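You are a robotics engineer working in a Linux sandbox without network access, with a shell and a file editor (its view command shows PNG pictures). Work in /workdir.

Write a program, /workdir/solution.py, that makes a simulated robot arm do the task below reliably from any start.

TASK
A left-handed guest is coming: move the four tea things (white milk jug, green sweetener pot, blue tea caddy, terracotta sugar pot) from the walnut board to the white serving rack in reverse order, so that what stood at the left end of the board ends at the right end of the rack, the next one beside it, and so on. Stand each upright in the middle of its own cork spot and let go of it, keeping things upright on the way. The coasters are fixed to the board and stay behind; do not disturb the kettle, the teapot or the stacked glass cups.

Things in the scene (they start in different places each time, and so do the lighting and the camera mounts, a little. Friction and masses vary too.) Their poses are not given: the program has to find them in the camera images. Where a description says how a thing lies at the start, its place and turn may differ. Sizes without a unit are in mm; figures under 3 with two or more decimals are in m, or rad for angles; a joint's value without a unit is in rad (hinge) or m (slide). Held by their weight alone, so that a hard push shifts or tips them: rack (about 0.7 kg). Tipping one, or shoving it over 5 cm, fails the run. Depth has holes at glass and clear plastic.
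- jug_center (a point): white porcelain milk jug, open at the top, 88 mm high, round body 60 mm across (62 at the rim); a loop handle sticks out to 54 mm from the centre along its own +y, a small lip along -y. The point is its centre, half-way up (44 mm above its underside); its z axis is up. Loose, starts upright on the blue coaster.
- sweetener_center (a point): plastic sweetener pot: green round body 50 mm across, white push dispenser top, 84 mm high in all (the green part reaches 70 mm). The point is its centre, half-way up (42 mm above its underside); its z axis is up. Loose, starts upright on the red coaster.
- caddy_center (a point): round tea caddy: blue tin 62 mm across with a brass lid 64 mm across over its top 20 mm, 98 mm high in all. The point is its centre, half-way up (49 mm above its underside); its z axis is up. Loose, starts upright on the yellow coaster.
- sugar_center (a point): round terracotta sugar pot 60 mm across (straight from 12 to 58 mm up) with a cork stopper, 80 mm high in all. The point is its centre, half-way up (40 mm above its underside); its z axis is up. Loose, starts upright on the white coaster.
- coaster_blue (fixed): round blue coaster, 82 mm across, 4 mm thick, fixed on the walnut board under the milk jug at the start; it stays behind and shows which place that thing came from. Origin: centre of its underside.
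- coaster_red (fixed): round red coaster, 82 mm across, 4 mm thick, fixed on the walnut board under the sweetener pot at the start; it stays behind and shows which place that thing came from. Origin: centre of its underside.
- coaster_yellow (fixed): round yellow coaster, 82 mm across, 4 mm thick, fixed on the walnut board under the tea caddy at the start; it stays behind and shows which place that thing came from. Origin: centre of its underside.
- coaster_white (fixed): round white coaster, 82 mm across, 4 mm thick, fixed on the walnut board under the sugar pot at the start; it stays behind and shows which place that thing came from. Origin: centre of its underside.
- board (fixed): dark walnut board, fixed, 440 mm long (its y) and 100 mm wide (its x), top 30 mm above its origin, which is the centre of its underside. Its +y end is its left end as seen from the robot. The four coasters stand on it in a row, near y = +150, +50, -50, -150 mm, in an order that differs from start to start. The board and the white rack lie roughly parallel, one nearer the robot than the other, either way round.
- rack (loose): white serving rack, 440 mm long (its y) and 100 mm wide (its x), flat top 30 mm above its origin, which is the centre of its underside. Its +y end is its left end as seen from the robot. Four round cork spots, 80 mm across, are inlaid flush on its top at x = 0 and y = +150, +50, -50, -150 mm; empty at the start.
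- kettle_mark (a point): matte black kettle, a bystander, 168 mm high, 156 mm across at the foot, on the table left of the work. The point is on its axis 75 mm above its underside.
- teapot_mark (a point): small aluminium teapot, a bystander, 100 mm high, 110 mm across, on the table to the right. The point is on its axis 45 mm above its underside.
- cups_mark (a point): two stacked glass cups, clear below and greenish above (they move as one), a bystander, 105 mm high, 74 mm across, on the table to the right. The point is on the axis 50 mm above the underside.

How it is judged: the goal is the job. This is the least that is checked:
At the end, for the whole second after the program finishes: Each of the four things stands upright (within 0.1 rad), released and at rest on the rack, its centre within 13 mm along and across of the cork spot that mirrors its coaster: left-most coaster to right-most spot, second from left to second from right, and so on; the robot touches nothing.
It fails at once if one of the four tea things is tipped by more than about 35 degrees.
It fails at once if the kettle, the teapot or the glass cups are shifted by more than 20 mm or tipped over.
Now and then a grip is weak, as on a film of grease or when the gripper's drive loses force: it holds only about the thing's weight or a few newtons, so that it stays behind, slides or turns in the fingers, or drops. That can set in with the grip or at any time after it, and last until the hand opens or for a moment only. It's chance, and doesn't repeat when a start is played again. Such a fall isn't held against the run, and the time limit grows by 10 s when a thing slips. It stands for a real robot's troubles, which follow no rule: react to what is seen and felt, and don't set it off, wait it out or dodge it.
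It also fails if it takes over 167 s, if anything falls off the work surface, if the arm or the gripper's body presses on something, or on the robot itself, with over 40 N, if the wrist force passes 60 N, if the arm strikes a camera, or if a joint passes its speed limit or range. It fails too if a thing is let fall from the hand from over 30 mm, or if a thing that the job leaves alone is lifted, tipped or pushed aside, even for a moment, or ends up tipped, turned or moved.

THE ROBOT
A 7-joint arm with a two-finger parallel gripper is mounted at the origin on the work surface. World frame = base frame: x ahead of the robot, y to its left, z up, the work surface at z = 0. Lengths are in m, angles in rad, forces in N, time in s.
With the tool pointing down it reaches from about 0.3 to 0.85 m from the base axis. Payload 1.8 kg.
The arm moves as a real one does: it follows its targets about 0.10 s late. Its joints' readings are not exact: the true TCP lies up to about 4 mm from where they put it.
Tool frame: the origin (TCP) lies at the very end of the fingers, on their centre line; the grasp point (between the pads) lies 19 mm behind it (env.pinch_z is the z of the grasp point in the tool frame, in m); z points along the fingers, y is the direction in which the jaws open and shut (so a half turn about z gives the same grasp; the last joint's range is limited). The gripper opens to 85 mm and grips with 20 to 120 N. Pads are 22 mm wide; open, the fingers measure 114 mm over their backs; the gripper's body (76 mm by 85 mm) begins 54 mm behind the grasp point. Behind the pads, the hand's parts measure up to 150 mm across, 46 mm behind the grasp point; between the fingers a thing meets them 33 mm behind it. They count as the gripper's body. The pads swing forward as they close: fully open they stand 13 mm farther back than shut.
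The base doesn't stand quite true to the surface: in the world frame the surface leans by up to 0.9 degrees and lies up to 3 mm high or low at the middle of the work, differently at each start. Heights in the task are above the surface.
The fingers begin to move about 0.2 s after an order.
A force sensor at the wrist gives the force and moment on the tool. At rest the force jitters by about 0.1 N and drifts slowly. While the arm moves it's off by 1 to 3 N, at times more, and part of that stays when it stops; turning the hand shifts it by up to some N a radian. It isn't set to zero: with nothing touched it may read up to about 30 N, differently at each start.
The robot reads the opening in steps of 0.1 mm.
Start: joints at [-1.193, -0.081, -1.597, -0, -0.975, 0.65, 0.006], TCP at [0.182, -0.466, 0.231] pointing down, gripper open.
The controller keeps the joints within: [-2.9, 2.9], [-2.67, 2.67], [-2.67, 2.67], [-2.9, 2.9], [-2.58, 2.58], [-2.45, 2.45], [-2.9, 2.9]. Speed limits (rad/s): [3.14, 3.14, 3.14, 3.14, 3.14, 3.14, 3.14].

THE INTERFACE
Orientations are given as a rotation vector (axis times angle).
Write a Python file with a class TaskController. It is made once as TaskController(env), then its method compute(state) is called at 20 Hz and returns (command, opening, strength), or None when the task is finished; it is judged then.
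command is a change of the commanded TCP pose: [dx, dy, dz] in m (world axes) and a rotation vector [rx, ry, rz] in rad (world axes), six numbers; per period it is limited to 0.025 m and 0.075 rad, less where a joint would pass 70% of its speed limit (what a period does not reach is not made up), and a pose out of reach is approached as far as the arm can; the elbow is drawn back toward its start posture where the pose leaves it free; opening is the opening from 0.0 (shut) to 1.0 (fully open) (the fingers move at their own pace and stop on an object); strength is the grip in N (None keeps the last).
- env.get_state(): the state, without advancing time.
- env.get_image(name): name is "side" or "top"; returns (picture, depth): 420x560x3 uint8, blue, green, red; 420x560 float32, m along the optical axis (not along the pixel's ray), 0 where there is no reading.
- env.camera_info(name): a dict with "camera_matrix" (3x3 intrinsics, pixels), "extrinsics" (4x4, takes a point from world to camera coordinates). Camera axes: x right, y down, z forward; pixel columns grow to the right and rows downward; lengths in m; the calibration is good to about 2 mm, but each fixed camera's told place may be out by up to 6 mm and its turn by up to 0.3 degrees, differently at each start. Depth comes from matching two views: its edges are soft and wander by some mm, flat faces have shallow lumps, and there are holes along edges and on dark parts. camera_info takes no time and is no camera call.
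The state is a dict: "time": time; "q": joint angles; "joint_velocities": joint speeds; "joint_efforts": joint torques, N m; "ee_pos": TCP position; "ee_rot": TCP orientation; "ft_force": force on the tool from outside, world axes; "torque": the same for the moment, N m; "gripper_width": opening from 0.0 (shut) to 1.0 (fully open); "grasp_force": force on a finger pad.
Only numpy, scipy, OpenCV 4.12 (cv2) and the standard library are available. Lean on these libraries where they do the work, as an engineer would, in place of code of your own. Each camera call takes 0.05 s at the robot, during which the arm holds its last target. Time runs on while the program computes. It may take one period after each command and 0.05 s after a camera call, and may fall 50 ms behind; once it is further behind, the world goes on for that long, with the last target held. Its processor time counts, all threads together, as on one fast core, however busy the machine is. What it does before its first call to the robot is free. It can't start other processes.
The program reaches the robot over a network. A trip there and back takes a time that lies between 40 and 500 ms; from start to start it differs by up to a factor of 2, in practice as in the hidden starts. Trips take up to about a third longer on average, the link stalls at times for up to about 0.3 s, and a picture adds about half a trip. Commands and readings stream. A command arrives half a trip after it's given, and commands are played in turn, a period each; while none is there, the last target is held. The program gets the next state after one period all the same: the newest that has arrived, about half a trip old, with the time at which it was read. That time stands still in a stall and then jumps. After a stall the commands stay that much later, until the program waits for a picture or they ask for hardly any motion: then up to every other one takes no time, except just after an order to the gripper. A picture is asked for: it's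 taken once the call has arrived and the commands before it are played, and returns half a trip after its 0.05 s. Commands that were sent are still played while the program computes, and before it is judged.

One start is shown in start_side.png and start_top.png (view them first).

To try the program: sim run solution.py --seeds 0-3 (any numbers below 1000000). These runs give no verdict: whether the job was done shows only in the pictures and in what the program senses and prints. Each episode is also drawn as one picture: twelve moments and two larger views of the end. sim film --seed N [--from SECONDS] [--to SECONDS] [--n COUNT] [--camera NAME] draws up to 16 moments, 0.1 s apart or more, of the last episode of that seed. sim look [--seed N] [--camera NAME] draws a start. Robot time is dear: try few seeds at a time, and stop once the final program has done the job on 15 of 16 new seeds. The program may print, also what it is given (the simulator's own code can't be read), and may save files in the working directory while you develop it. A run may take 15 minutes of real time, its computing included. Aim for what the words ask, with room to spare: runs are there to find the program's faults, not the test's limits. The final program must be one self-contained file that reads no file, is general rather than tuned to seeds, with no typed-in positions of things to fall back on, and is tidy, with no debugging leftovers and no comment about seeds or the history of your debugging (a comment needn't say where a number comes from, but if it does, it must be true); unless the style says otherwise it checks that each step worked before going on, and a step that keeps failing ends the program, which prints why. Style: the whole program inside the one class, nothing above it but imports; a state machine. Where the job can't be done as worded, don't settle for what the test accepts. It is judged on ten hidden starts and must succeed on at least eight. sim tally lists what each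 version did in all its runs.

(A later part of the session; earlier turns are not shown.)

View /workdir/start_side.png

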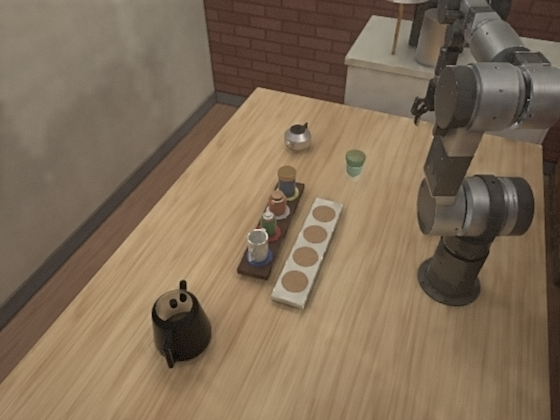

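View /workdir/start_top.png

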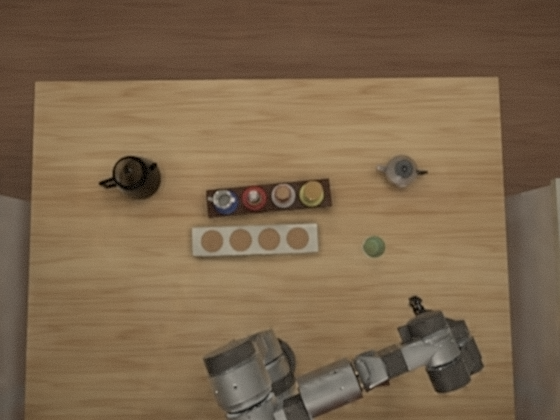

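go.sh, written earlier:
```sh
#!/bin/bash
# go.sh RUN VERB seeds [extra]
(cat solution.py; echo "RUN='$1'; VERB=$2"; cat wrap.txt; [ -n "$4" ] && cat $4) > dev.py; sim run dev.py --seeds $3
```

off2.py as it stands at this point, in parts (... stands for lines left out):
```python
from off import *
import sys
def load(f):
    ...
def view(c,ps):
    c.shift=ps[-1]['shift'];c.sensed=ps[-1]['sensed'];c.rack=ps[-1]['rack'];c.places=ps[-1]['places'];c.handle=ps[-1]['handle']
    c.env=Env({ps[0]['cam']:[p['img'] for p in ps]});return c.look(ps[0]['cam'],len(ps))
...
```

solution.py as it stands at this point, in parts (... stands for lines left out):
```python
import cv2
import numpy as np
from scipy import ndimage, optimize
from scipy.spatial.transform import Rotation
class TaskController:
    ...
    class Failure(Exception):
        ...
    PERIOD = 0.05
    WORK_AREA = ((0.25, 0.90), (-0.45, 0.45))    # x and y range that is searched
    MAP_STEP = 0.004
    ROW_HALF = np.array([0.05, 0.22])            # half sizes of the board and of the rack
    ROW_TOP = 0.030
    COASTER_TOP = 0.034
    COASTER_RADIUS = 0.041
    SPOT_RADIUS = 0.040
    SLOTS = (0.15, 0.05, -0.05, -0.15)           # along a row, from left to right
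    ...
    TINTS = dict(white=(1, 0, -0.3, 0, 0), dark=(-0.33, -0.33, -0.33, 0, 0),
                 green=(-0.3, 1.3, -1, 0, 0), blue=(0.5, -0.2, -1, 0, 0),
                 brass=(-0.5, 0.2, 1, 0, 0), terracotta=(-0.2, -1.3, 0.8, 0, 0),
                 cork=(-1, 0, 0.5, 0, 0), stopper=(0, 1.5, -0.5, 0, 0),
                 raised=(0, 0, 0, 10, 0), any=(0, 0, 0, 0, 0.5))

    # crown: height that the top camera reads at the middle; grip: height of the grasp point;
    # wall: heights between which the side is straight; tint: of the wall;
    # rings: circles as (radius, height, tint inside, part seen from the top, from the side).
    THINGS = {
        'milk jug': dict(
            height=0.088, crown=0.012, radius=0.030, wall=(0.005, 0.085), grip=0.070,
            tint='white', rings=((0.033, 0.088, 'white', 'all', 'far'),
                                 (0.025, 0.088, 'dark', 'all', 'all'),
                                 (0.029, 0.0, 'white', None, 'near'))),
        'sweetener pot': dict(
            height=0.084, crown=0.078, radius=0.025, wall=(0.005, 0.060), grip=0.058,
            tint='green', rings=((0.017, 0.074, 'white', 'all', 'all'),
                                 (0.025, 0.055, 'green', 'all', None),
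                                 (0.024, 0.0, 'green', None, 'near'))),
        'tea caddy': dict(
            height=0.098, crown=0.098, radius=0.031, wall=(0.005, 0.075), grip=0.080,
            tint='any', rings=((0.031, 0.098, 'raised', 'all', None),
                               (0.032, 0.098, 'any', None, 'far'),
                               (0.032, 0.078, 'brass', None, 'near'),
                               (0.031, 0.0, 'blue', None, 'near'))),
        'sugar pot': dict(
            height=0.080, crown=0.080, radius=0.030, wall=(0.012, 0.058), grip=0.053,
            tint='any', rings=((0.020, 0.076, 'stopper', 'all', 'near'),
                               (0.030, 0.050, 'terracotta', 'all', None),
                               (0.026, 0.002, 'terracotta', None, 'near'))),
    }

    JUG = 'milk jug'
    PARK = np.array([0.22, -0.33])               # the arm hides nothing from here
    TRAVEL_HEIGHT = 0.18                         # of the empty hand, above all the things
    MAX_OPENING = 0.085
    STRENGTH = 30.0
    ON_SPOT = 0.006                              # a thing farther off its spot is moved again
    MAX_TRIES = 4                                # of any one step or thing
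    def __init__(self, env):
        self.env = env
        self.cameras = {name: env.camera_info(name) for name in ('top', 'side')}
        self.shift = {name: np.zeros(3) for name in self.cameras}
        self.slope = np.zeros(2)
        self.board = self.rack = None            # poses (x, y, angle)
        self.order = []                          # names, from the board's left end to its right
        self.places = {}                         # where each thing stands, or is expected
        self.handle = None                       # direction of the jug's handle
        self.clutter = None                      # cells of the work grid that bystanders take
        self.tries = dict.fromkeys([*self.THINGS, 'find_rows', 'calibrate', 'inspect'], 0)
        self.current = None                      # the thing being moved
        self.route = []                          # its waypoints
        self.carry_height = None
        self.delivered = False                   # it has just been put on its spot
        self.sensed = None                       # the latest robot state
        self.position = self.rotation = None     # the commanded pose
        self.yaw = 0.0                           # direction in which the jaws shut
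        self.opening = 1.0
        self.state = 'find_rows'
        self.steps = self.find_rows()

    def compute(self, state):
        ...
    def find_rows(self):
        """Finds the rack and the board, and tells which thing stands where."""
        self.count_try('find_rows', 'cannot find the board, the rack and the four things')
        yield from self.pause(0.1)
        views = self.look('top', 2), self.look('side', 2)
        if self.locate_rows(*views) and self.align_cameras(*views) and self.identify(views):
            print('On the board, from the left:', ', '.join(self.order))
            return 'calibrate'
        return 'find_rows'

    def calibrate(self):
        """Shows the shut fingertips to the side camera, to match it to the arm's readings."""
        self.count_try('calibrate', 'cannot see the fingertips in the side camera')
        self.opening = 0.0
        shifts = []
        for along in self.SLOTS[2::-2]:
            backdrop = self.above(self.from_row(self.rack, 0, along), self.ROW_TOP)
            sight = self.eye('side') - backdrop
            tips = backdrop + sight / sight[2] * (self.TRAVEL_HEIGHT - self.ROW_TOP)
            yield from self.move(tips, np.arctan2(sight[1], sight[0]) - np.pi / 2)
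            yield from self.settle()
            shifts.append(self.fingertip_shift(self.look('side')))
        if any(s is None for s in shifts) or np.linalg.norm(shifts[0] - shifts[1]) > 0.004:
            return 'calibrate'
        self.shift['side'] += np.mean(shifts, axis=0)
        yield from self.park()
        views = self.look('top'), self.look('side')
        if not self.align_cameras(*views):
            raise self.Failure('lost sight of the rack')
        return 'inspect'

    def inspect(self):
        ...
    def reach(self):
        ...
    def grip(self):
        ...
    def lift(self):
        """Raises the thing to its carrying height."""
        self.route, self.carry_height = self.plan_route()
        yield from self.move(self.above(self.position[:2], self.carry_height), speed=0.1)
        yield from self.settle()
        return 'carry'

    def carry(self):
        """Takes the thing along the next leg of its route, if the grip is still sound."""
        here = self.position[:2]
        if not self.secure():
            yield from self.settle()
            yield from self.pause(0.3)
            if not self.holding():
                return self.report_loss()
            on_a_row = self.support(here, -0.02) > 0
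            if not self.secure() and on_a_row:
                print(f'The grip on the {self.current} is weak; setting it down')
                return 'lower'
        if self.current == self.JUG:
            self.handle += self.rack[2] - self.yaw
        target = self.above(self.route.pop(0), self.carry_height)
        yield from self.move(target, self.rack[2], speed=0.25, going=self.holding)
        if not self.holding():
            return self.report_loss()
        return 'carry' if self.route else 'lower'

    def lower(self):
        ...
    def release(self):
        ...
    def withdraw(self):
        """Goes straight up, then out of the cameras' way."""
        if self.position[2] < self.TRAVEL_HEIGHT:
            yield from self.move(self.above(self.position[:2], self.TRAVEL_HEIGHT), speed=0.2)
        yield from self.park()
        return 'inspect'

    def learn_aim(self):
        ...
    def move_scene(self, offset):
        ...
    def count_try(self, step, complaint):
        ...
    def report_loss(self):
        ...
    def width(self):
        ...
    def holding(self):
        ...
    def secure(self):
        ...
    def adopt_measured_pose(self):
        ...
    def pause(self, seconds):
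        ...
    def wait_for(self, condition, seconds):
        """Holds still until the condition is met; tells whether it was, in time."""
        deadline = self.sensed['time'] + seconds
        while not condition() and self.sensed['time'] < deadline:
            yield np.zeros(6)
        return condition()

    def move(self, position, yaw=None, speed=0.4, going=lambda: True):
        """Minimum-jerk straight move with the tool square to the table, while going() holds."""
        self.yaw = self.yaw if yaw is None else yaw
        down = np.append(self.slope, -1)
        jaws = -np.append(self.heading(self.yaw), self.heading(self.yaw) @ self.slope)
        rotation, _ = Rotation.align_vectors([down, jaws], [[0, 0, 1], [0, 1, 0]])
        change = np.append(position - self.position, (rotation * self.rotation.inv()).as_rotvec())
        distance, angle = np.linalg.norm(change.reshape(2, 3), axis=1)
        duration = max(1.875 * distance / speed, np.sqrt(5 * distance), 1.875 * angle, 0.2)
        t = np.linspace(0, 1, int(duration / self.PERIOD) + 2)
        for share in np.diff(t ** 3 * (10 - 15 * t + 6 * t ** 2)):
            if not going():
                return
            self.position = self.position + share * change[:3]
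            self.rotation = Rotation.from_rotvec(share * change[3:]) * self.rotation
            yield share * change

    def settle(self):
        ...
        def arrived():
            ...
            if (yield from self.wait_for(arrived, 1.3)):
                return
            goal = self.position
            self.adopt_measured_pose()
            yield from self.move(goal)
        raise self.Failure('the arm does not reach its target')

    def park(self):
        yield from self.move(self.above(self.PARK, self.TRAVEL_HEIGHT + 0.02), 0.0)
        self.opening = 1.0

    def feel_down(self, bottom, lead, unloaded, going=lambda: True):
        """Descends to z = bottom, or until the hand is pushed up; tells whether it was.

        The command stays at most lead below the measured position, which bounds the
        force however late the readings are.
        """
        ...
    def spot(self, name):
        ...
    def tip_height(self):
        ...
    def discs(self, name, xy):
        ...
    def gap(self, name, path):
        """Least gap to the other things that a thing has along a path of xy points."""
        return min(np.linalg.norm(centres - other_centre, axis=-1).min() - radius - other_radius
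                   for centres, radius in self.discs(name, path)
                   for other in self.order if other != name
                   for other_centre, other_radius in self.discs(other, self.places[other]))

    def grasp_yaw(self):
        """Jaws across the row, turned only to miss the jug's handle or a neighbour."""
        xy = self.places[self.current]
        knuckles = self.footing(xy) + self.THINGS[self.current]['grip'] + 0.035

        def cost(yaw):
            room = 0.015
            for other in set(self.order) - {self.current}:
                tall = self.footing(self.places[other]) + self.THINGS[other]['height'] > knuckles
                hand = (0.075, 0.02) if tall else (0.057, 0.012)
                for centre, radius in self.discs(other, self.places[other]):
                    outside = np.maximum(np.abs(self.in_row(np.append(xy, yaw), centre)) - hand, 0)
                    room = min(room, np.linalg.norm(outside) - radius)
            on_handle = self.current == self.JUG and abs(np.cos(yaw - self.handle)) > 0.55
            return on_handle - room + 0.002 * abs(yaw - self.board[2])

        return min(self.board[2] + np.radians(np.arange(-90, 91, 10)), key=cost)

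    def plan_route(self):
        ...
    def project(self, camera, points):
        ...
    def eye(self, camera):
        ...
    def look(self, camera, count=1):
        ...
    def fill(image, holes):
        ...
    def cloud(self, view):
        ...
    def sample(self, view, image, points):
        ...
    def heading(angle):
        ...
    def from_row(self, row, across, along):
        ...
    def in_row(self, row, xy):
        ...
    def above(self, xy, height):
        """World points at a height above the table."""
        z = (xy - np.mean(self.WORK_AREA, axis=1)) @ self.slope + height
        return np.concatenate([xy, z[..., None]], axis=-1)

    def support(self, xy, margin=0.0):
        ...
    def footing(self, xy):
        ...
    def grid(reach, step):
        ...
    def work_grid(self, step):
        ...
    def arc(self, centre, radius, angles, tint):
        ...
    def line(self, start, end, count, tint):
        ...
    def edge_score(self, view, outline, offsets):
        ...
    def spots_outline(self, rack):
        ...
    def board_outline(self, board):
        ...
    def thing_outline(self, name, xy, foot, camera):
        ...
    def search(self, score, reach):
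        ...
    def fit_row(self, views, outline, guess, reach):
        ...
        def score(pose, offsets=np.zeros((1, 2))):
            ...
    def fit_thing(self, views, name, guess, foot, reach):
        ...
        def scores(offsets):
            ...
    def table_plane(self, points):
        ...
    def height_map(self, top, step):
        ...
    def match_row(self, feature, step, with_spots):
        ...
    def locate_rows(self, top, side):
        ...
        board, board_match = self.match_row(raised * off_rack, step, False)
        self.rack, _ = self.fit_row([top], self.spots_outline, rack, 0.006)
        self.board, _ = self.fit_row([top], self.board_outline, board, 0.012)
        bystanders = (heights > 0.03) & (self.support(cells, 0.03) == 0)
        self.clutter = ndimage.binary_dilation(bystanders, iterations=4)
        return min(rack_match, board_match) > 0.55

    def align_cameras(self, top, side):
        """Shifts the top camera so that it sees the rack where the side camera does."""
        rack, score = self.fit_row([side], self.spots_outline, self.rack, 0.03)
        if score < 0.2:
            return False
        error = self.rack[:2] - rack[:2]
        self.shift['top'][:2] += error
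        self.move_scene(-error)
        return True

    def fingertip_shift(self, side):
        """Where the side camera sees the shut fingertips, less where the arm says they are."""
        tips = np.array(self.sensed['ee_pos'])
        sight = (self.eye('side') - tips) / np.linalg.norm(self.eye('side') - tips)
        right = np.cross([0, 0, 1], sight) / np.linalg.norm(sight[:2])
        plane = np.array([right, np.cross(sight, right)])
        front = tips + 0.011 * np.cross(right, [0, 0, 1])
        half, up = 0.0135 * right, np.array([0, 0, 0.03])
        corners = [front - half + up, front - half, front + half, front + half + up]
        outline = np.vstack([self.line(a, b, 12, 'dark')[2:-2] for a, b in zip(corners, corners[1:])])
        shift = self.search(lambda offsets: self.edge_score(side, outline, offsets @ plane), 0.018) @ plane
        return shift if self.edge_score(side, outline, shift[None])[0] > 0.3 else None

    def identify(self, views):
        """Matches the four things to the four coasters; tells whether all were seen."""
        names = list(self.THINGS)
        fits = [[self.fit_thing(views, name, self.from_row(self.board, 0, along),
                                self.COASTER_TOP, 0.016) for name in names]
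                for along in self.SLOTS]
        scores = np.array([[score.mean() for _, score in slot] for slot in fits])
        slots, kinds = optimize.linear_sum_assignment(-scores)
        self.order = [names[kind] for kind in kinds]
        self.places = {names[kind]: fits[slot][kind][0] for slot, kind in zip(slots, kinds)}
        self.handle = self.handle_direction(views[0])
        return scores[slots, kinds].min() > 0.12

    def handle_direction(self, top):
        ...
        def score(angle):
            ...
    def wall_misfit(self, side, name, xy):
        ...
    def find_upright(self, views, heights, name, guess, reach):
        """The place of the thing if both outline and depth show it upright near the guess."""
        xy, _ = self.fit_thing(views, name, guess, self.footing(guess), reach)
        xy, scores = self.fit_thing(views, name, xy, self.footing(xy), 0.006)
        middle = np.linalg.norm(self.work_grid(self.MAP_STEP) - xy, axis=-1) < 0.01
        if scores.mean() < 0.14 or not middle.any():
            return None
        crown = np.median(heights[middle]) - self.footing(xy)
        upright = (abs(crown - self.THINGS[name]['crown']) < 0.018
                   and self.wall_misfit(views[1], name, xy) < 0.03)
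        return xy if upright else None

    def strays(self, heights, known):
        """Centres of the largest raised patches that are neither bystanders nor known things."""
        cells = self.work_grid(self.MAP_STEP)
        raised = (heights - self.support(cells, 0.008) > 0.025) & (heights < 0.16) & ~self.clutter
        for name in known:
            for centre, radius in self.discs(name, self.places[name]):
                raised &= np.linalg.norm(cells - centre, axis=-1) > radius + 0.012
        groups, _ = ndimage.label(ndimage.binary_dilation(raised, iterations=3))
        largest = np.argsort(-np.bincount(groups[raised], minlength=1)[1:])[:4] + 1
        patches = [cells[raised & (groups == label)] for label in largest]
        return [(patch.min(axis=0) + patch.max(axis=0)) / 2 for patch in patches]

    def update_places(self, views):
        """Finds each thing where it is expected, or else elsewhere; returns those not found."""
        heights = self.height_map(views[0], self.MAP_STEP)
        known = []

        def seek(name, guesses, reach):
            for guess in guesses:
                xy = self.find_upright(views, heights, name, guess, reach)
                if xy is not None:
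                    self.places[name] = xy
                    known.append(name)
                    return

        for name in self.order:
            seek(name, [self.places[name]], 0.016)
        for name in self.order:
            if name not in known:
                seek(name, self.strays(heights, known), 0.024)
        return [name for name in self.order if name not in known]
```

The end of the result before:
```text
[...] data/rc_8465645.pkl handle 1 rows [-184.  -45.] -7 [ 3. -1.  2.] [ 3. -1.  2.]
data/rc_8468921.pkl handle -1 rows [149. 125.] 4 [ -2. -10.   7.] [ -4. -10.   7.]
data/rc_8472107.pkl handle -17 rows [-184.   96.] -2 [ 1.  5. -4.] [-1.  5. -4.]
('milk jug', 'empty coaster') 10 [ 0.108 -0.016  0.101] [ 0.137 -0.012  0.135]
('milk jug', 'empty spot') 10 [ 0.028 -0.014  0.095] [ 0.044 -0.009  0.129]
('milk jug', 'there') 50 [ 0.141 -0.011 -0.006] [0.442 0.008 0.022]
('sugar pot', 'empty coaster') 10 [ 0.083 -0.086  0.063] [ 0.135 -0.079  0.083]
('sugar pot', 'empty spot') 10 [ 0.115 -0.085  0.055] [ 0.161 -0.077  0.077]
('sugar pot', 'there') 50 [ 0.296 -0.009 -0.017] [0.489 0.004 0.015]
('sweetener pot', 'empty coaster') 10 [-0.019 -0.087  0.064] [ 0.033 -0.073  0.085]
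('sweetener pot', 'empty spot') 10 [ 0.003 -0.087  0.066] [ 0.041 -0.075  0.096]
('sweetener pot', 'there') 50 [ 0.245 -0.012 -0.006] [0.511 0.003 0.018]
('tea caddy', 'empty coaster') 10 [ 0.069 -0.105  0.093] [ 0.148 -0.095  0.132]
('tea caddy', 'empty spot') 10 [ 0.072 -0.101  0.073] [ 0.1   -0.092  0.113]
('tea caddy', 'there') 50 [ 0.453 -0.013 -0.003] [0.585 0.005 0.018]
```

```bash
cd /workdir; cat > ends.py <<'E'
from off2 import *
rows=[]
for f in sum([sorted(glob.glob('data/r%s_*'%a)) for a in sys.argv[1:]],[]):
    r,c=load(f);g=[p for p in r['pics'] if p['state']=='inspect'][-4:]
    views=view(c,g[:2]),view(c,g[2:]);row=[]
    for n in c.THINGS:
        xy,sc=c.fit_thing(views,n,c.places[n],.03,.016)
        if 'jug' in n: print(sc.round(2),[np.round((c.fit_thing([v],n,c.places[n],.03,.016)[0]-xy)*1000,1) for v in views])
        row+=[crop(c,v,c.above(xy,.08),c.thing_outline(n,xy,.03,v['camera']),5,19) for v in views]
    rows.append(np.hstack(row))
cv2.imwrite('pics/a.png',np.vstack(rows))
E
python3 ends.py c
```

View /workdir/pics/a.png

```text
[0.41 0.23] [array([0.8, 0. ]), array([-0.8,  0.4])]
[0.4  0.24] [array([-0.8, -0.4]), array([0.4, 0.4])]
[0.44 0.27] [array([ 0. , -0.4]), array([-0.4,  0.8])]
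[0.21 0.23] [array([-0.4,  0. ]), array([-0.4,  0.4])]
[0.07 0.21] [array([15.6, 11.2]), array([-0.4, -0.4])]
[0.43 0.3 ] [array([-0.4,  0. ]), array([ 1.2, -0.4])]
[0.37 0.11] [array([-0.4,  0. ]), array([2.4, 0. ])]
[0.4  0.12] [array([-0.4, -0.4]), array([2. , 0.8])]
```

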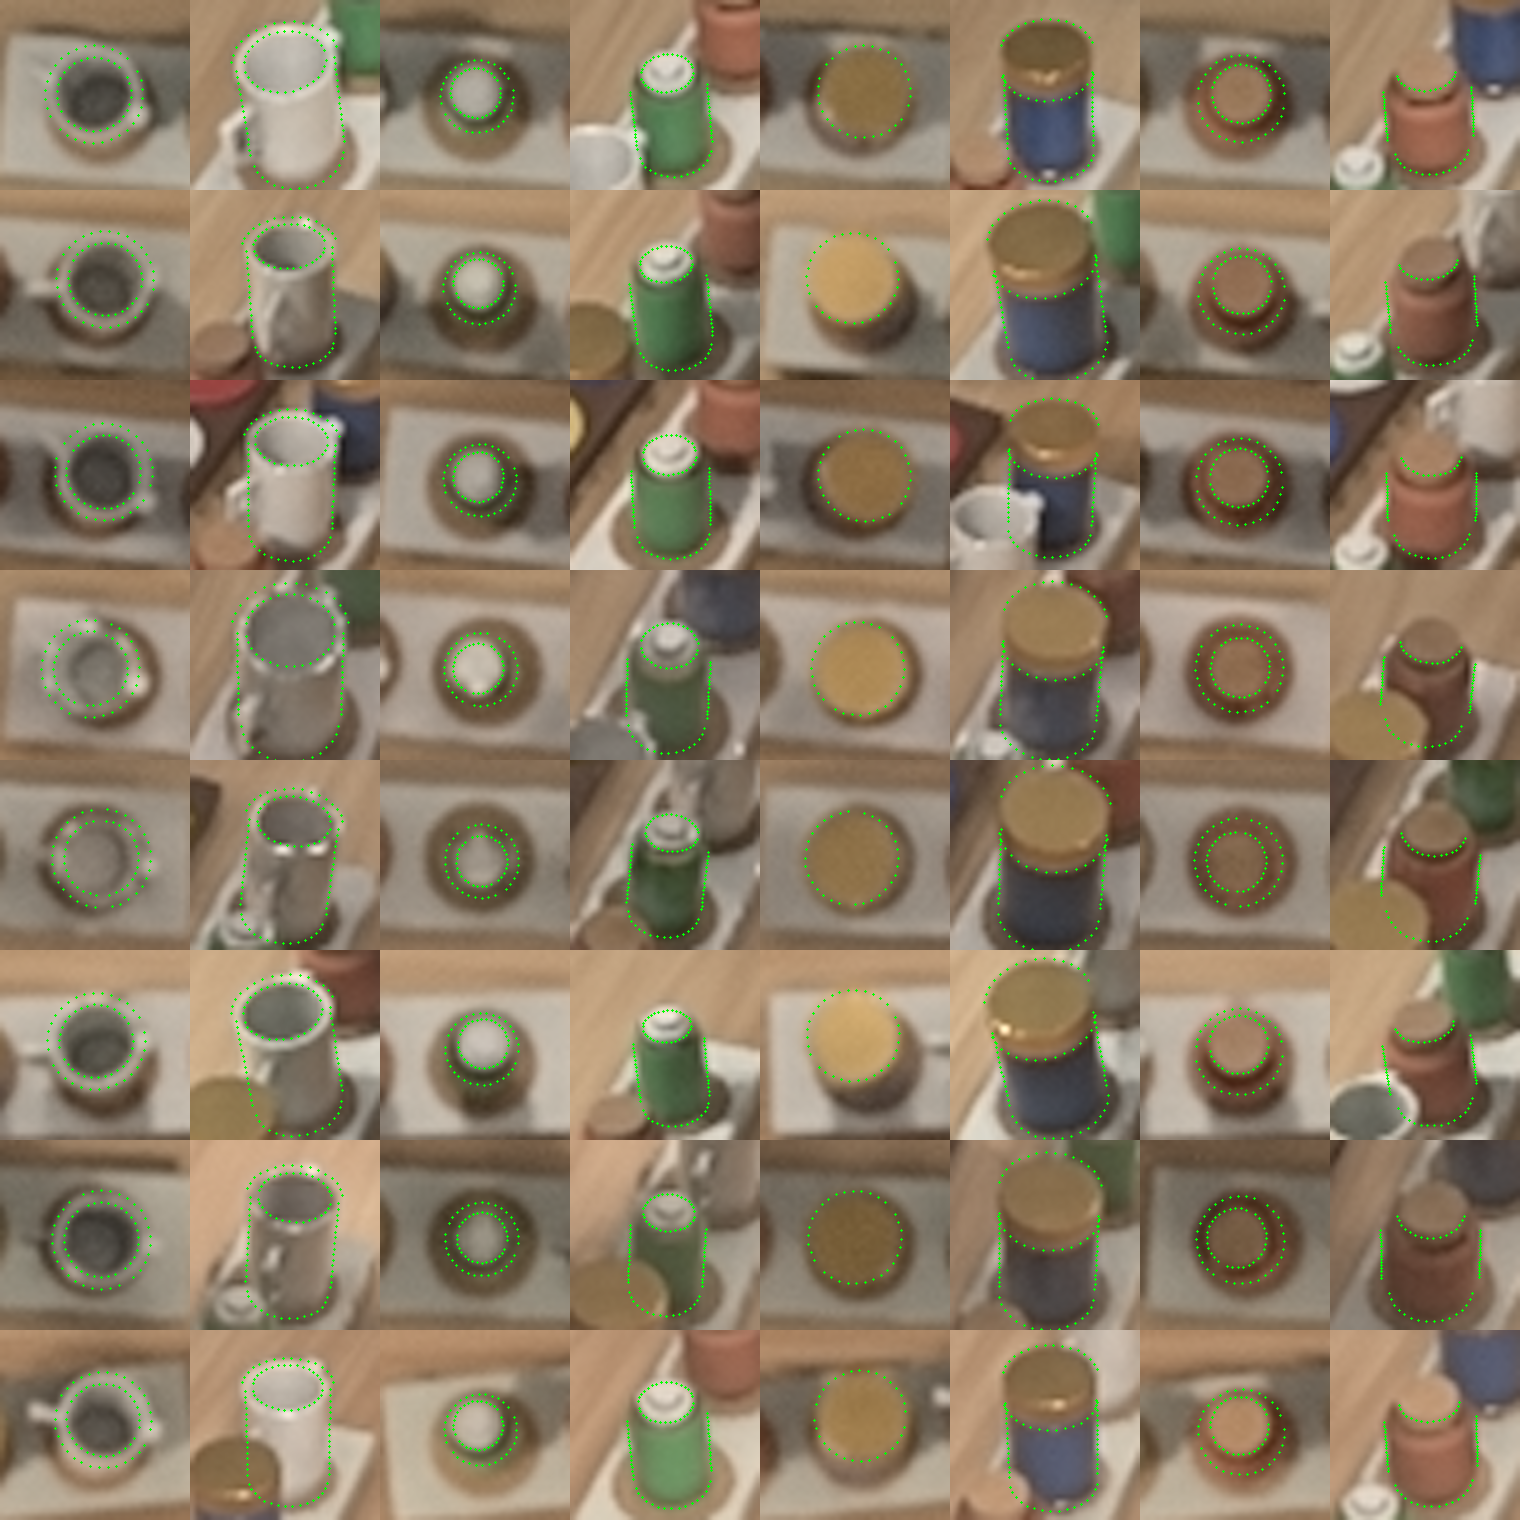

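```bash
cd /workdir; python3 - <<'E'
s=open('solution.py').read()
s=s.replace("scores.mean() < 0.14","scores.mean() < 0.06").replace("name, xy) < 0.03)","name, xy) < 0.04)").replace(".min() > 0.12",".min() > 0.08")
s=s.replace("""        front = tips + 0.011 * np.cross(right, [0, 0, 1])
""","""        # The dark outline ends at the pads' near edge, a little short of their very end.
        front = tips + 0.011 * np.cross(right, [0, 0, 1]) + [0, 0, 0.004]
""")
open('solution.py','w').write(s)
E
cat > extra.txt <<'E'
    inj=0; done=None
    def compute(s, st):
        r=_Base.compute(s,st)
        s.log.append((s.state,s.current,st,s.position.copy()))
        if s.state!=s.last and s.state in('reach','withdraw','lower'): print('%.1f %s %s'%(st['time'],s.state,s.current), np.round(s.in_row(s.rack,s.places[s.current])*1000), s.footing(s.places[s.current]), round(np.degrees(s.yaw-s.board[2])))
        s.last=s.state
        if r is None: s.dump(); return r
        s.done=s.done or set()
        k=s.order.index(s.current) if s.current else -1
        p=s.position[:2]
        if k not in s.done:
            mid=abs(abs(s.in_row(s.rack,p)[0])-abs(s.in_row(s.board,p)[0]))<.025 and s.state=='carry'
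            ahead=s.state=='carry' and s.support(p)==0
            if (k==1 and ahead) or (k==2 and s.state=='lift') or (k==3 and s.state=='carry' and np.linalg.norm(p-s.places[s.current])>.08):
                s.done.add(k); s.inj=18 if k==2 else 6; print('inject',k); s.o=st['gripper_width']+.05
        if s.inj: s.inj-=1; return r[0],s.o,r[2]
        return r
    def lower(s):
        if s.order.index(s.current)==0 and s.tries[s.current]==1:
            yield from s.move(s.position.copy(),s.yaw+np.pi/2)
            if s.current==s.JUG: s.handle+=np.pi/2
            r=yield from super().lower(); s.delivered=False; s.turned=True; return r
        return (yield from super().lower())
    turned=False
    def update_places(s,v):
        m=super().update_places(v)
        if s.turned: s.turned=False; print('turned error',np.round((s.places[s.current]-s.spot(s.current))*1000,1))
        return m
E
./go.sh d 0 10-12 extra.txt
```

```text
seed 10: stopped at 0.00 s: the program stopped with an error, or used up its computing time (0.0 s)
  peaks (forces smoothed over 0.04 s; joint_speed as a share of its limit): {'wrist_N': 0.0, 'joint_speed': 0.0}
  printed:
    Traceback (most recent call last):
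      File "/workdir/dev.py", line 780, in compute
        mid=abs(abs(s.in_row(s.rack,p)[0])-abs(s.in_row(s.board,p)[0]))<.025 and s.state=='carry'
                    ~~~~~~~~^^^^^^^^^^
      File "/workdir/dev.py", line 472, in in_row
        return (xy - row[:2]) @ self.heading(row[2] + np.array([0, np.pi / 2])).T
                     ~~~^^^^
    TypeError: 'NoneType' object is not subscriptable
seed 11: stopped at 0.00 s: the program stopped with an error, or used up its computing time (0.0 s)
  peaks (forces smoothed over 0.04 s; joint_speed as a share of its limit): {'wrist_N': 0.0, 'joint_speed': 0.0}
  printed:
    Traceback (most recent call last):
      File "/workdir/dev.py", line 780, in compute
        mid=abs(abs(s.in_row(s.rack,p)[0])-abs(s.in_row(s.board,p)[0]))<.025 and s.state=='carry'
                    ~~~~~~~~^^^^^^^^^^
      File "/workdir/dev.py", line 472, in in_row
        return (xy - row[:2]) @ self.heading(row[2] + np.array([0, np.pi / 2])).T
                     ~~~^^^^
    TypeError: 'NoneType' object is not subscriptable
seed 12: stopped at 0.00 s: the program stopped with an error, or used up its computing time (0.0 s)
  peaks (forces smoothed over 0.04 s; joint_speed as a share of its limit): {'wrist_N': 0.0, 'joint_speed': 0.0}
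  printed:
    Traceback (most recent call last):
      File "/workdir/dev.py", line 780, in compute
        mid=abs(abs(s.in_row(s.rack,p)[0])-abs(s.in_row(s.board,p)[0]))<.025 and s.state=='carry'
                    ~~~~~~~~^^^^^^^^^^
      File "/workdir/dev.py", line 472, in in_row
        return (xy - row[:2]) @ self.heading(row[2] + np.array([0, np.pi / 2])).T
                     ~~~^^^^
    TypeError: 'NoneType' object is not subscriptable
3 run
```

```bash
cd /workdir; wc -l solution.py; grep -c "def " solution.py; grep -o "def [a-z_]*" solution.py | sort | uniq -d; sed -i '/mid=abs/d' extra.txt; ./go.sh d 0 10-12 extra.txt
```

```text
744 solution.py
73
def score
seed 10: stopped at 59.80 s: the arm or the gripper's body pressed on something with over 40 N (gripper body on jug_c8) (59.8 s, 1.14 s of it while the program computed)
  peaks (forces smoothed over 0.04 s; joint_speed as a share of its limit): {'wrist_N': 13.34, 'joint_speed': 0.36}
  printed:
    On the board, from the left: sugar pot, sweetener pot, milk jug, tea caddy
    11.4 reach sugar pot [209. 125.] 0.034 0
    24.1 lower sugar pot [209. 125.] 0.034 98
    32.5 withdraw sugar pot [   0. -150.] 0.03 98
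    turned error [3.1 4.3]
    36.7 reach sweetener pot [192.  24.] 0.034 0
    inject 1
    The sweetener pot slipped out of the hand
    47.6 withdraw sweetener pot [192.  24.] 0.034 8
    52.8 reach sweetener pot [ 185. -108.] 0.034 20
seed 11: stopped at 91.98 s: the program stopped with an error, or used up its computing time (91.98 s, 1.68 s of it while the program computed)
  peaks (forces smoothed over 0.04 s; joint_speed as a share of its limit): {'wrist_N': 14.96, 'joint_speed': 0.36}
  printed:
    Traceback (most recent call last):
      File "/workdir/dev.py", line 775, in compute
        if r is None: s.dump(); return r
                      ~~~~~~^^
      File "/workdir/dev.py", line 761, in dump
        pickle.dump(dict(pics=s.pics,log=s.log,cams=s.cameras,slope=s.slope,board=s.board,order=s.order),open('/workdir/data/r%s.pkl'%s.tag,'wb')); print('log',s.tag,'t=%.1f'%s.sensed['time'])
        ~~~~~~~~~~~^^^^^^^^^^^^^^^^^^^^^^^^^^^^^^^^^^^^^^^^^^^^^^^^^^^^^^^^^^^^^^^^^^^^^^^^^^^^^^^^^^^^^^^^^^^^^^^^^^^^^^^^^^^^^^^^^^^^^^^^^^^^^^^
    OSError: [Errno 27] File too large
    On the board, from the left: sugar pot, milk jug, tea caddy, sweetener pot
    11.4 reach sugar pot [191. 109.] 0.034 0
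    23.3 lower sugar pot [191. 109.] 0.034 91
    31.2 withdraw sugar pot [  -0. -150.] 0.03 91
    turned error [4.9 7.7]
    35.2 reach sugar pot [   4. -142.] 0.03 0
    42.8 lower sugar pot [   4. -142.] 0.03 1
    48.0 withdraw sugar pot [  -0. -150.] 0.03 1
    50.7 reach milk jug [182.  13.] 0.034 0
    The milk jug slipped out of the hand
    59.0 withdraw milk jug [182.  13.] 0.034 0
    62.2 reach milk jug [177.   7.] 0.034 0
    The milk jug slipped out of the hand
    70.5 withdraw milk jug [177.   7.] 0.034 0
    73.7 reach milk jug [174.   6.] 0.034 0
    inject 1
    The milk jug slipped out of the hand
    83.5 withdraw milk jug [174.   6.] 0.034 1
    Stopped in inspect: the milk jug does not stand upright anywhere in sight
seed 12: stopped at 110.73 s: the program stopped with an error, or used up its computing time (110.73 s, 1.91 s of it while the program computed)
  peaks (forces smoothed over 0.04 s; joint_speed as a share of its limit): {'wrist_N': 10.94, 'joint_speed': 0.39}
  printed:
    Traceback (most recent call last):
      File "/workdir/dev.py", line 775, in compute
        if r is None: s.dump(); return r
                      ~~~~~~^^
      File "/workdir/dev.py", line 761, in dump
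        pickle.dump(dict(pics=s.pics,log=s.log,cams=s.cameras,slope=s.slope,board=s.board,order=s.order),open('/workdir/data/r%s.pkl'%s.tag,'wb')); print('log',s.tag,'t=%.1f'%s.sensed['time'])
        ~~~~~~~~~~~^^^^^^^^^^^^^^^^^^^^^^^^^^^^^^^^^^^^^^^^^^^^^^^^^^^^^^^^^^^^^^^^^^^^^^^^^^^^^^^^^^^^^^^^^^^^^^^^^^^^^^^^^^^^^^^^^^^^^^^^^^^^^^^
    OSError: [Errno 27] File too large
    On the board, from the left: milk jug, sweetener pot, tea caddy, sugar pot
    12.7 reach milk jug [-194.   53.] 0.034 0
    23.2 lower milk jug [-194.   53.] 0.034 90
    30.5 withdraw milk jug [  -0. -150.] 0.03 90
    turned error [1.2 0.4]
    34.3 reach sweetener pot [-199.  -44.] 0.034 0
    inject 1
    The sweetener pot slipped out of the hand
    43.4 withdraw sweetener pot [-199.  -44.] 0.034 0
    46.5 reach sweetener pot [-108.  -49.] 0.0 0
    56.0 lower sweetener pot [-108.  -49.] 0.0 0
    61.0 withdraw sweetener pot [  0. -50.] 0.03 0
    64.6 reach tea caddy [-193. -147.] 0.034 0
    inject 2
    The grip on the tea caddy is weak; setting it down
    72.0 lower tea caddy [-193. -147.] 0.034 0
    The tea caddy slipped out of the hand
    72.3 withdraw tea caddy [-193. -147.] 0.034 0
    74.5 reach tea caddy [-195. -148.] 0.034 0
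    84.1 lower tea caddy [-195. -148.] 0.034 -1
    88.8 withdraw tea caddy [-0. 50.] 0.03 -1
    92.6 reach sugar pot [-191. -240.] 0.034 0
    inject 3
    The sugar pot slipped out of the hand
    101.6 withdraw sugar pot [-191. -240.] 0.034 -1
    Stopped in inspect: the sugar pot does not stand upright anywhere in sight
seed 10 drawn, picture: /workdir/pics/film_25_10.png
seed 11 drawn, picture: /workdir/pics/film_25_11.png
seed 12 drawn, picture: /workdir/pics/film_25_12.png
3 run
```

```bash
cd /workdir; rm data/rd_*; sim film --seed 10 --from 47 --to 59.8 --n 12 --camera side; sim film --seed 11 --from 57.5 --to 62 --n 8 --camera side; sim film --seed 11 --from 83 --to 91 --n 8 --camera side;  sim film --seed 12 --from 102 --to 110 --n 8 --camera side; ls -t pics | head
```

```text
picture: /workdir/pics/part_0_10.png
picture: /workdir/pics/part_1_11.png
picture: /workdir/pics/part_2_11.png
picture: /workdir/pics/part_3_12.png
part_3_12.png
part_2_11.png
part_1_11.png
part_0_10.png
film_25_12.png
film_25_11.png
film_25_10.png
a.png
film_19_9.png
film_19_8.png
```

View /workdir/pics/part_0_10.png

View /workdir/pics/part_1_11.png

View /workdir/pics/film_25_11.png

View /workdir/pics/film_25_12.png

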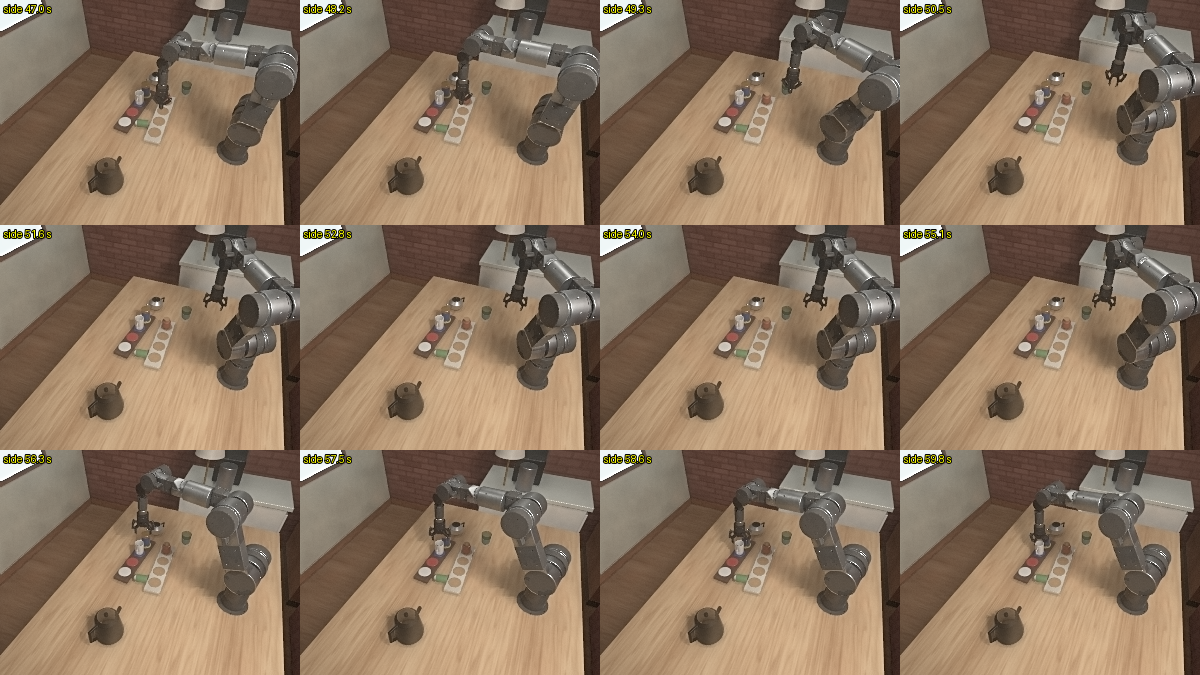

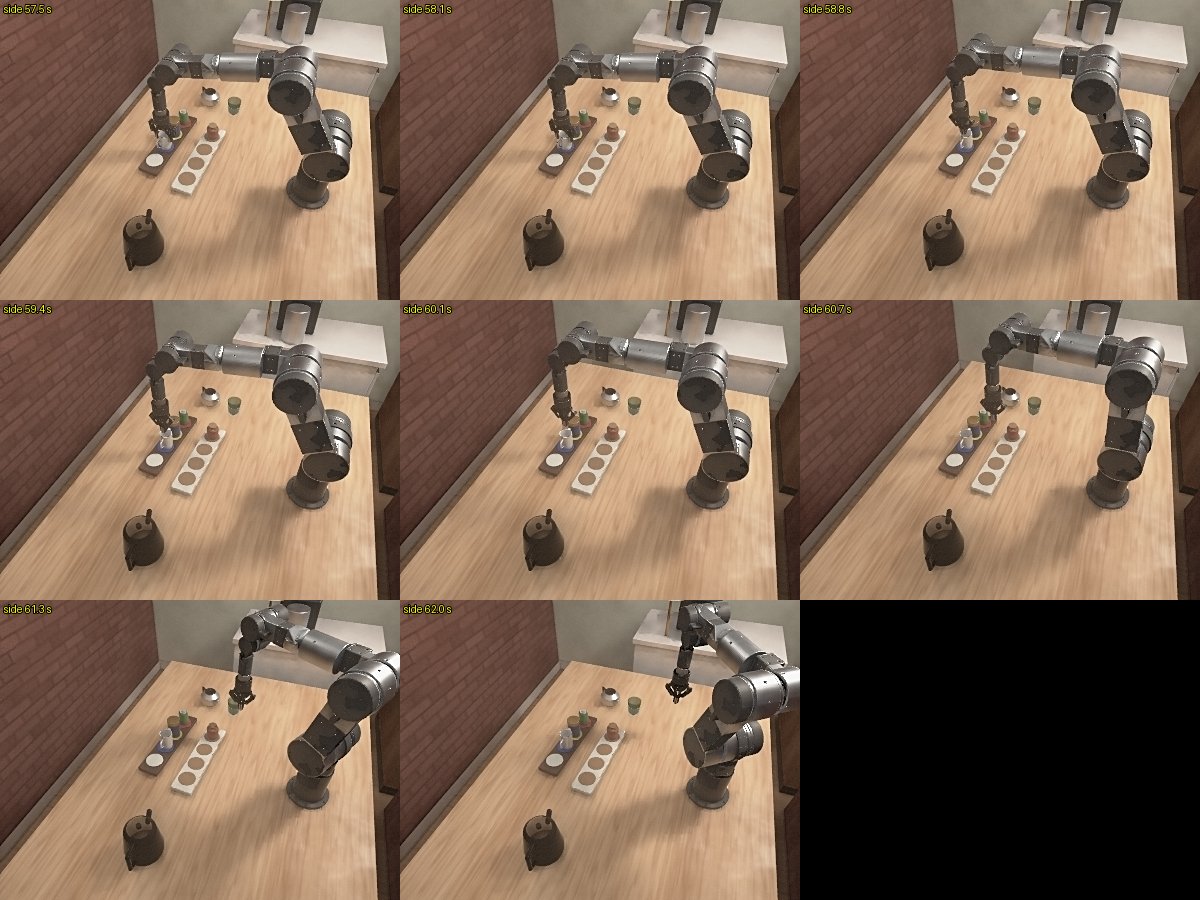

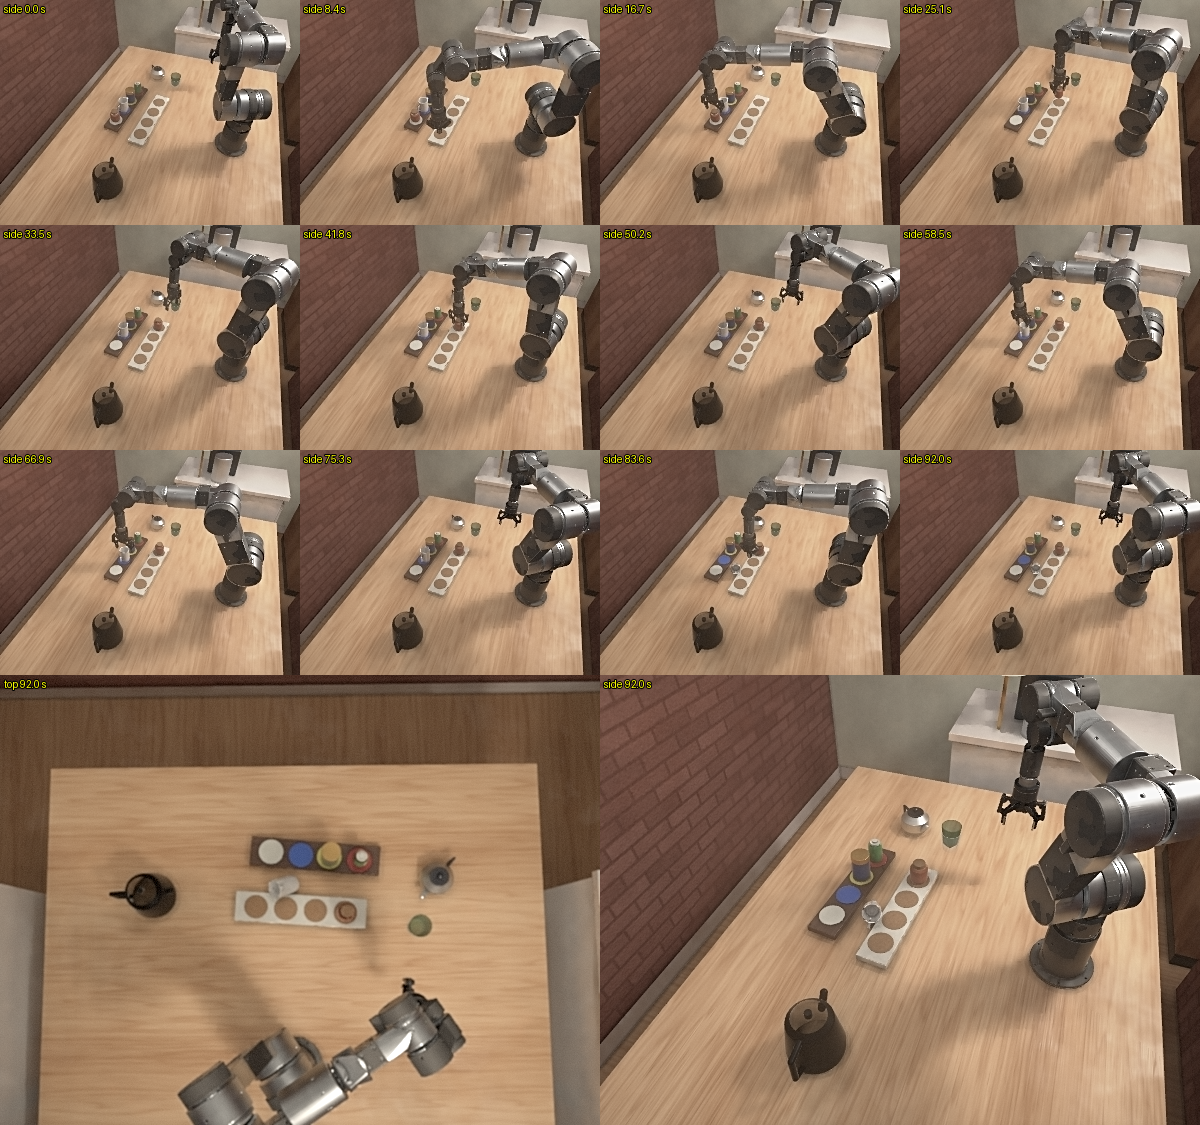

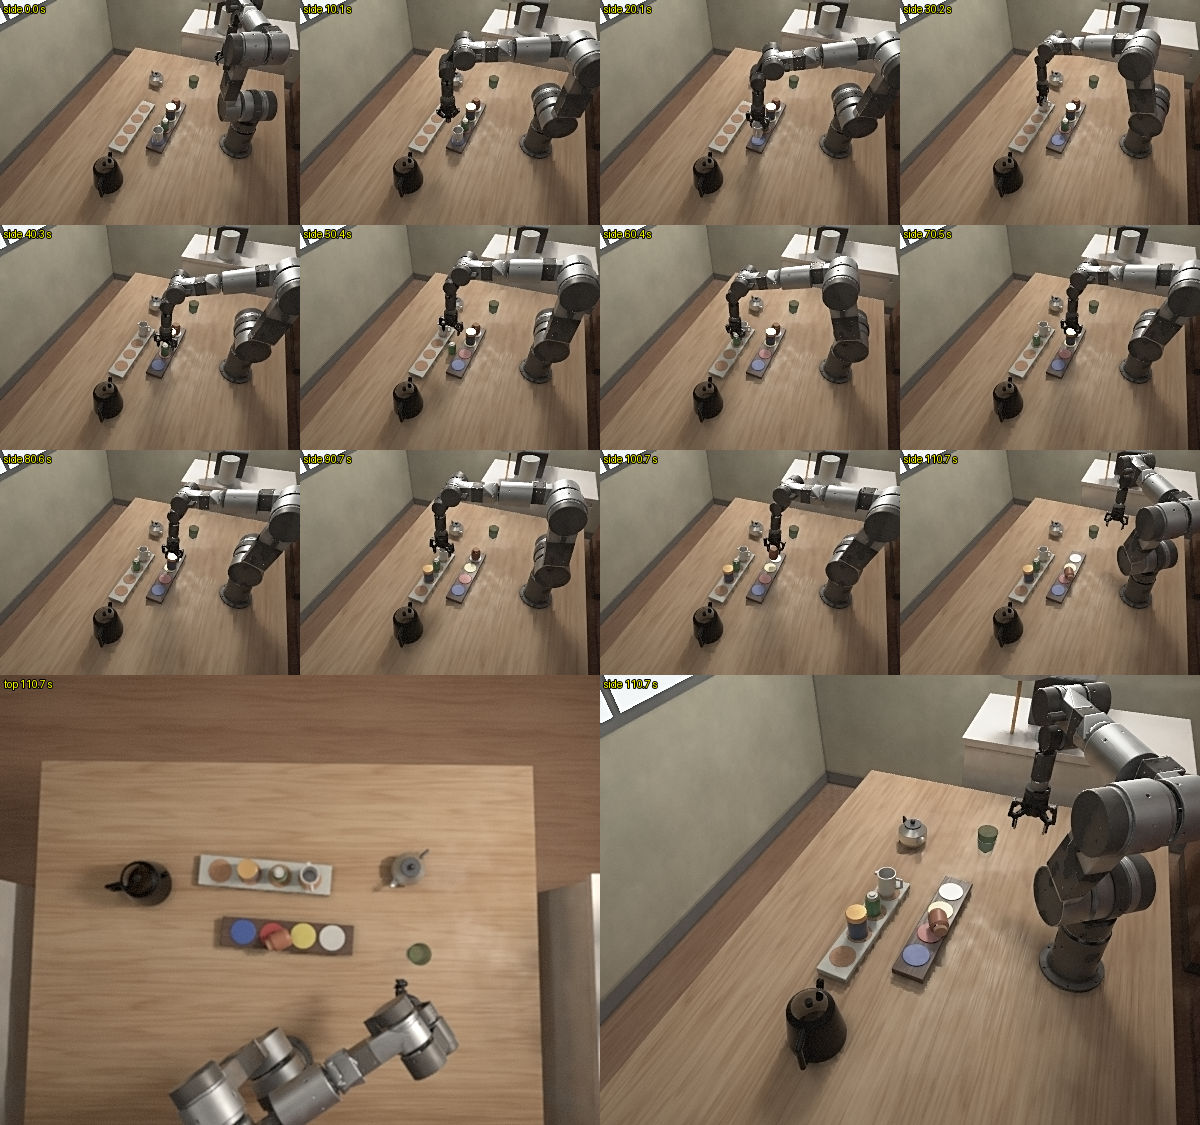

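```bash
cd /workdir; python3 - <<'E'
s=open('solution.py').read()
def sub(a,b,new):
    global s
    i=s.index(a); j=s.index(b,i) if b else len(s); s=s[:i]+new+s[j:]
def rep(a,b):
    global s
    assert a in s,a
    s=s.replace(a,b)
rep("""        yield from self.park()
        views = self.look('top'), self.look('side')
        if not self.align_cameras(*views):
            raise self.Failure('lost sight of the rack')
        return 'inspect'
""",'''        return 'touch_rack'

    def touch_rack(self):
        """Feels the height of the rack, which the slanting side view needs to place things."""
        self.count_try('touch_rack', 'cannot feel the top of the rack')
        top = self.above(self.rack[:2], self.ROW_TOP)
        yield from self.move(self.above(top[:2], self.TRAVEL_HEIGHT), self.rack[2])
        yield from self.move(top + [0, 0, 0.014], speed=0.2)
        yield from self.settle()
        touched = yield from self.feel_down(top[2] - 0.012, 0.003, self.sensed['ft_force'][2])
        if touched:
            self.level += self.position[2] - top[2]
        yield from self.park()
        if not self.align_cameras(self.look('side')):
            raise self.Failure('lost sight of the rack')
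        return 'inspect' if touched else 'touch_rack'
''')
rep("""        if self.position[2] < self.TRAVEL_HEIGHT:
            yield from self.move(self.above(self.position[:2], self.TRAVEL_HEIGHT), speed=0.2)
        yield from self.park()""","        yield from self.park()")
rep('''"""Goes straight up, then out of the cameras' way."""''','''"""Takes the empty hand away."""''')
rep("""    def park(self):
""",'''    def park(self):
        """Goes straight up, then out of the cameras' way."""
        if self.position[2] < self.TRAVEL_HEIGHT:
            yield from self.move(self.above(self.position[:2], self.TRAVEL_HEIGHT), speed=0.15)
''')
rep("self.align_cameras(*views) and","self.align_cameras(views[1]) and")
rep("def align_cameras(self, top, side)","def align_cameras(self, side)")
rep("self.tries = dict.fromkeys([*self.THINGS, 'find_rows', 'calibrate', 'inspect'], 0)","self.tries = Counter()")
s="from collections import Counter\n\n"+s
rep("        self.slope = np.zeros(2)\n","        self.slope = np.zeros(2)                 # of the table\n        self.level = 0.0                         # z of the table, mid work area\n")
rep("@ self.slope + height","@ self.slope + self.level + height")
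# motion profile
sub("        duration = max(","            if not going()","""        cruise = max(distance / speed, angle / 0.8, 0.3)
        shares = np.convolve(np.ones(int(cruise / self.PERIOD) + 1), np.hanning(12)[1:-1])
        for share in shares / shares.sum():
""")
rep("Minimum-jerk straight move","Smooth straight move")
rep("speed=0.4, going","speed=0.3, going")
rep("self.carry_height), speed=0.1)","self.carry_height), speed=0.08)")
rep("""        yield from self.move(target, self.rack[2], speed=0.25, going=self.holding)""","""        crossing = self.support((here + target[:2]) / 2) == 0
        yield from self.move(target, self.rack[2], 0.22 if crossing else 0.12, self.holding)""")
# identification
rep("height=0.088, crown=0.012,","height=0.088, crown=0.012, least_score=0.07,")
rep("height=0.084, crown=0.078,","height=0.084, crown=0.078, least_score=0.15,")
rep("height=0.098, crown=0.098,","height=0.098, crown=0.098, least_score=0.25,")
rep("height=0.080, crown=0.080,","height=0.080, crown=0.080, least_score=0.18,")
rep("scores.mean() < 0.06","scores.mean() < self.THINGS[name]['least_score']")
rep("                if xy is not None:\n","                if xy is not None and self.gap(name, xy[None], known) > -0.006:\n")
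sub("    def gap(","    def grasp_yaw",'''    def gap(self, name, path, others=THINGS):
        """Least gap to the other things that a thing has along a path of xy points."""
        gaps = [np.linalg.norm(centres - other_centre, axis=-1).min() - radius - other_radius
                for centres, radius in self.discs(name, path)
                for other in others if other != name
                for other_centre, other_radius in self.discs(other, self.places[other])]
        return min(gaps, default=np.inf)

''')
rep("for patch in patches]","for patch in patches if len(patch) > 20]")
rep("""        for name in self.order:
            seek(name, [self.places[name]], 0.016)
""","""        for name in sorted(self.order, key=lambda name: name == self.current):
            seek(name, [self.places[name]], 0.016)
""")
open('solution.py','w').write(s)
s=open('wrap.txt').read()
s=s.replace("img=r,","img=(r[0],(r[1]*1e4).clip(0,65000).astype(np.uint16)),level=o.level,").replace("o.pics.append(","len(o.pics)<38 and o.pics.append(")
open('wrap.txt','w').write(s)
s=open('off2.py').read()
s=s.replace("[p['img'] for p in ps]","[(p['img'][0],p['img'][1].astype(np.float32)*(1e-4 if p['img'][1].dtype==np.uint16 else 1)) for p in ps]").replace("    c.shift=ps","    c.level=ps[-1].get('level',0);c.shift=ps")
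open('off2.py','w').write(s)
E
cat > extra2.txt <<'E'
    turned=False
    def lower(s):
        yield from s.move(s.position.copy(),s.yaw+np.pi/2)
        if s.current==s.JUG: s.handle+=np.pi/2
        r=yield from super().lower(); s.delivered=False; s.turned=True; return r
    def update_places(s,v):
        m=super().update_places(v)
        if s.turned: print('turned error',s.current,np.round((s.places[s.current]-s.spot(s.current))*1000,1),'level',round(s.level*1000,1),s.shift); raise s.Failure('test over')
        return m
E
./go.sh e 0 10-13 extra2.txt
```

```text
seed 10: ran (44.28 s, 0.61 s of it while the program computed)
  peaks (forces smoothed over 0.04 s; joint_speed as a share of its limit): {'wrist_N': 15.6, 'joint_speed': 0.26}
  printed:
    On the board, from the left: sugar pot, sweetener pot, milk jug, tea caddy
    turned error sugar pot [4.5 8.9] level 3.2 {'top': array([ 0.00189614, -0.00634742,  0.        ]), 'side': array([-6.57231614e-05,  2.41885001e-03, -2.17787061e-03])}
    Stopped in inspect: test over
    log e_8940442 t=41.5
seed 11: ran (43.28 s, 0.56 s of it while the program computed)
  peaks (forces smoothed over 0.04 s; joint_speed as a share of its limit): {'wrist_N': 17.16, 'joint_speed': 0.26}
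  printed:
    On the board, from the left: sugar pot, milk jug, tea caddy, sweetener pot
    turned error sugar pot [4.8 7.2] level -0.5 {'top': array([-0.00749936, -0.00887557,  0.        ]), 'side': array([ 0.00589701, -0.00361185,  0.00494679])}
    Stopped in inspect: test over
    log e_8940391 t=40.8
seed 12: ran (52.87 s, 0.76 s of it while the program computed)
  peaks (forces smoothed over 0.04 s; joint_speed as a share of its limit): {'wrist_N': 14.47, 'joint_speed': 0.3}
  printed:
    On the board, from the left: milk jug, sweetener pot, tea caddy, sugar pot
    The milk jug slipped out of the hand
    turned error milk jug [2.2 3.8] level 4.3 {'top': array([ 0.00349588, -0.00027571,  0.        ]), 'side': array([0.00305255, 0.00147441, 0.00027862])}
    Stopped in inspect: test over
    log e_8940342 t=50.3
seed 13: ran (45.48 s, 0.62 s of it while the program computed)
  peaks (forces smoothed over 0.04 s; joint_speed as a share of its limit): {'wrist_N': 13.0, 'joint_speed': 0.28}
  printed:
    On the board, from the left: milk jug, sweetener pot, tea caddy, sugar pot
    turned error milk jug [0.4 4.4] level 3.5 {'top': array([ 0.01047944, -0.00202631,  0.        ]), 'side': array([-0.00306151, -0.00194668, -0.00010904])}
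    Stopped in inspect: test over
    log e_8940531 t=42.7
seed 10 drawn, picture: /workdir/pics/film_29_10.png
seed 11 drawn, picture: /workdir/pics/film_29_11.png
seed 12 drawn, picture: /workdir/pics/film_29_12.png
seed 13 drawn, picture: /workdir/pics/film_29_13.png
4 run
```

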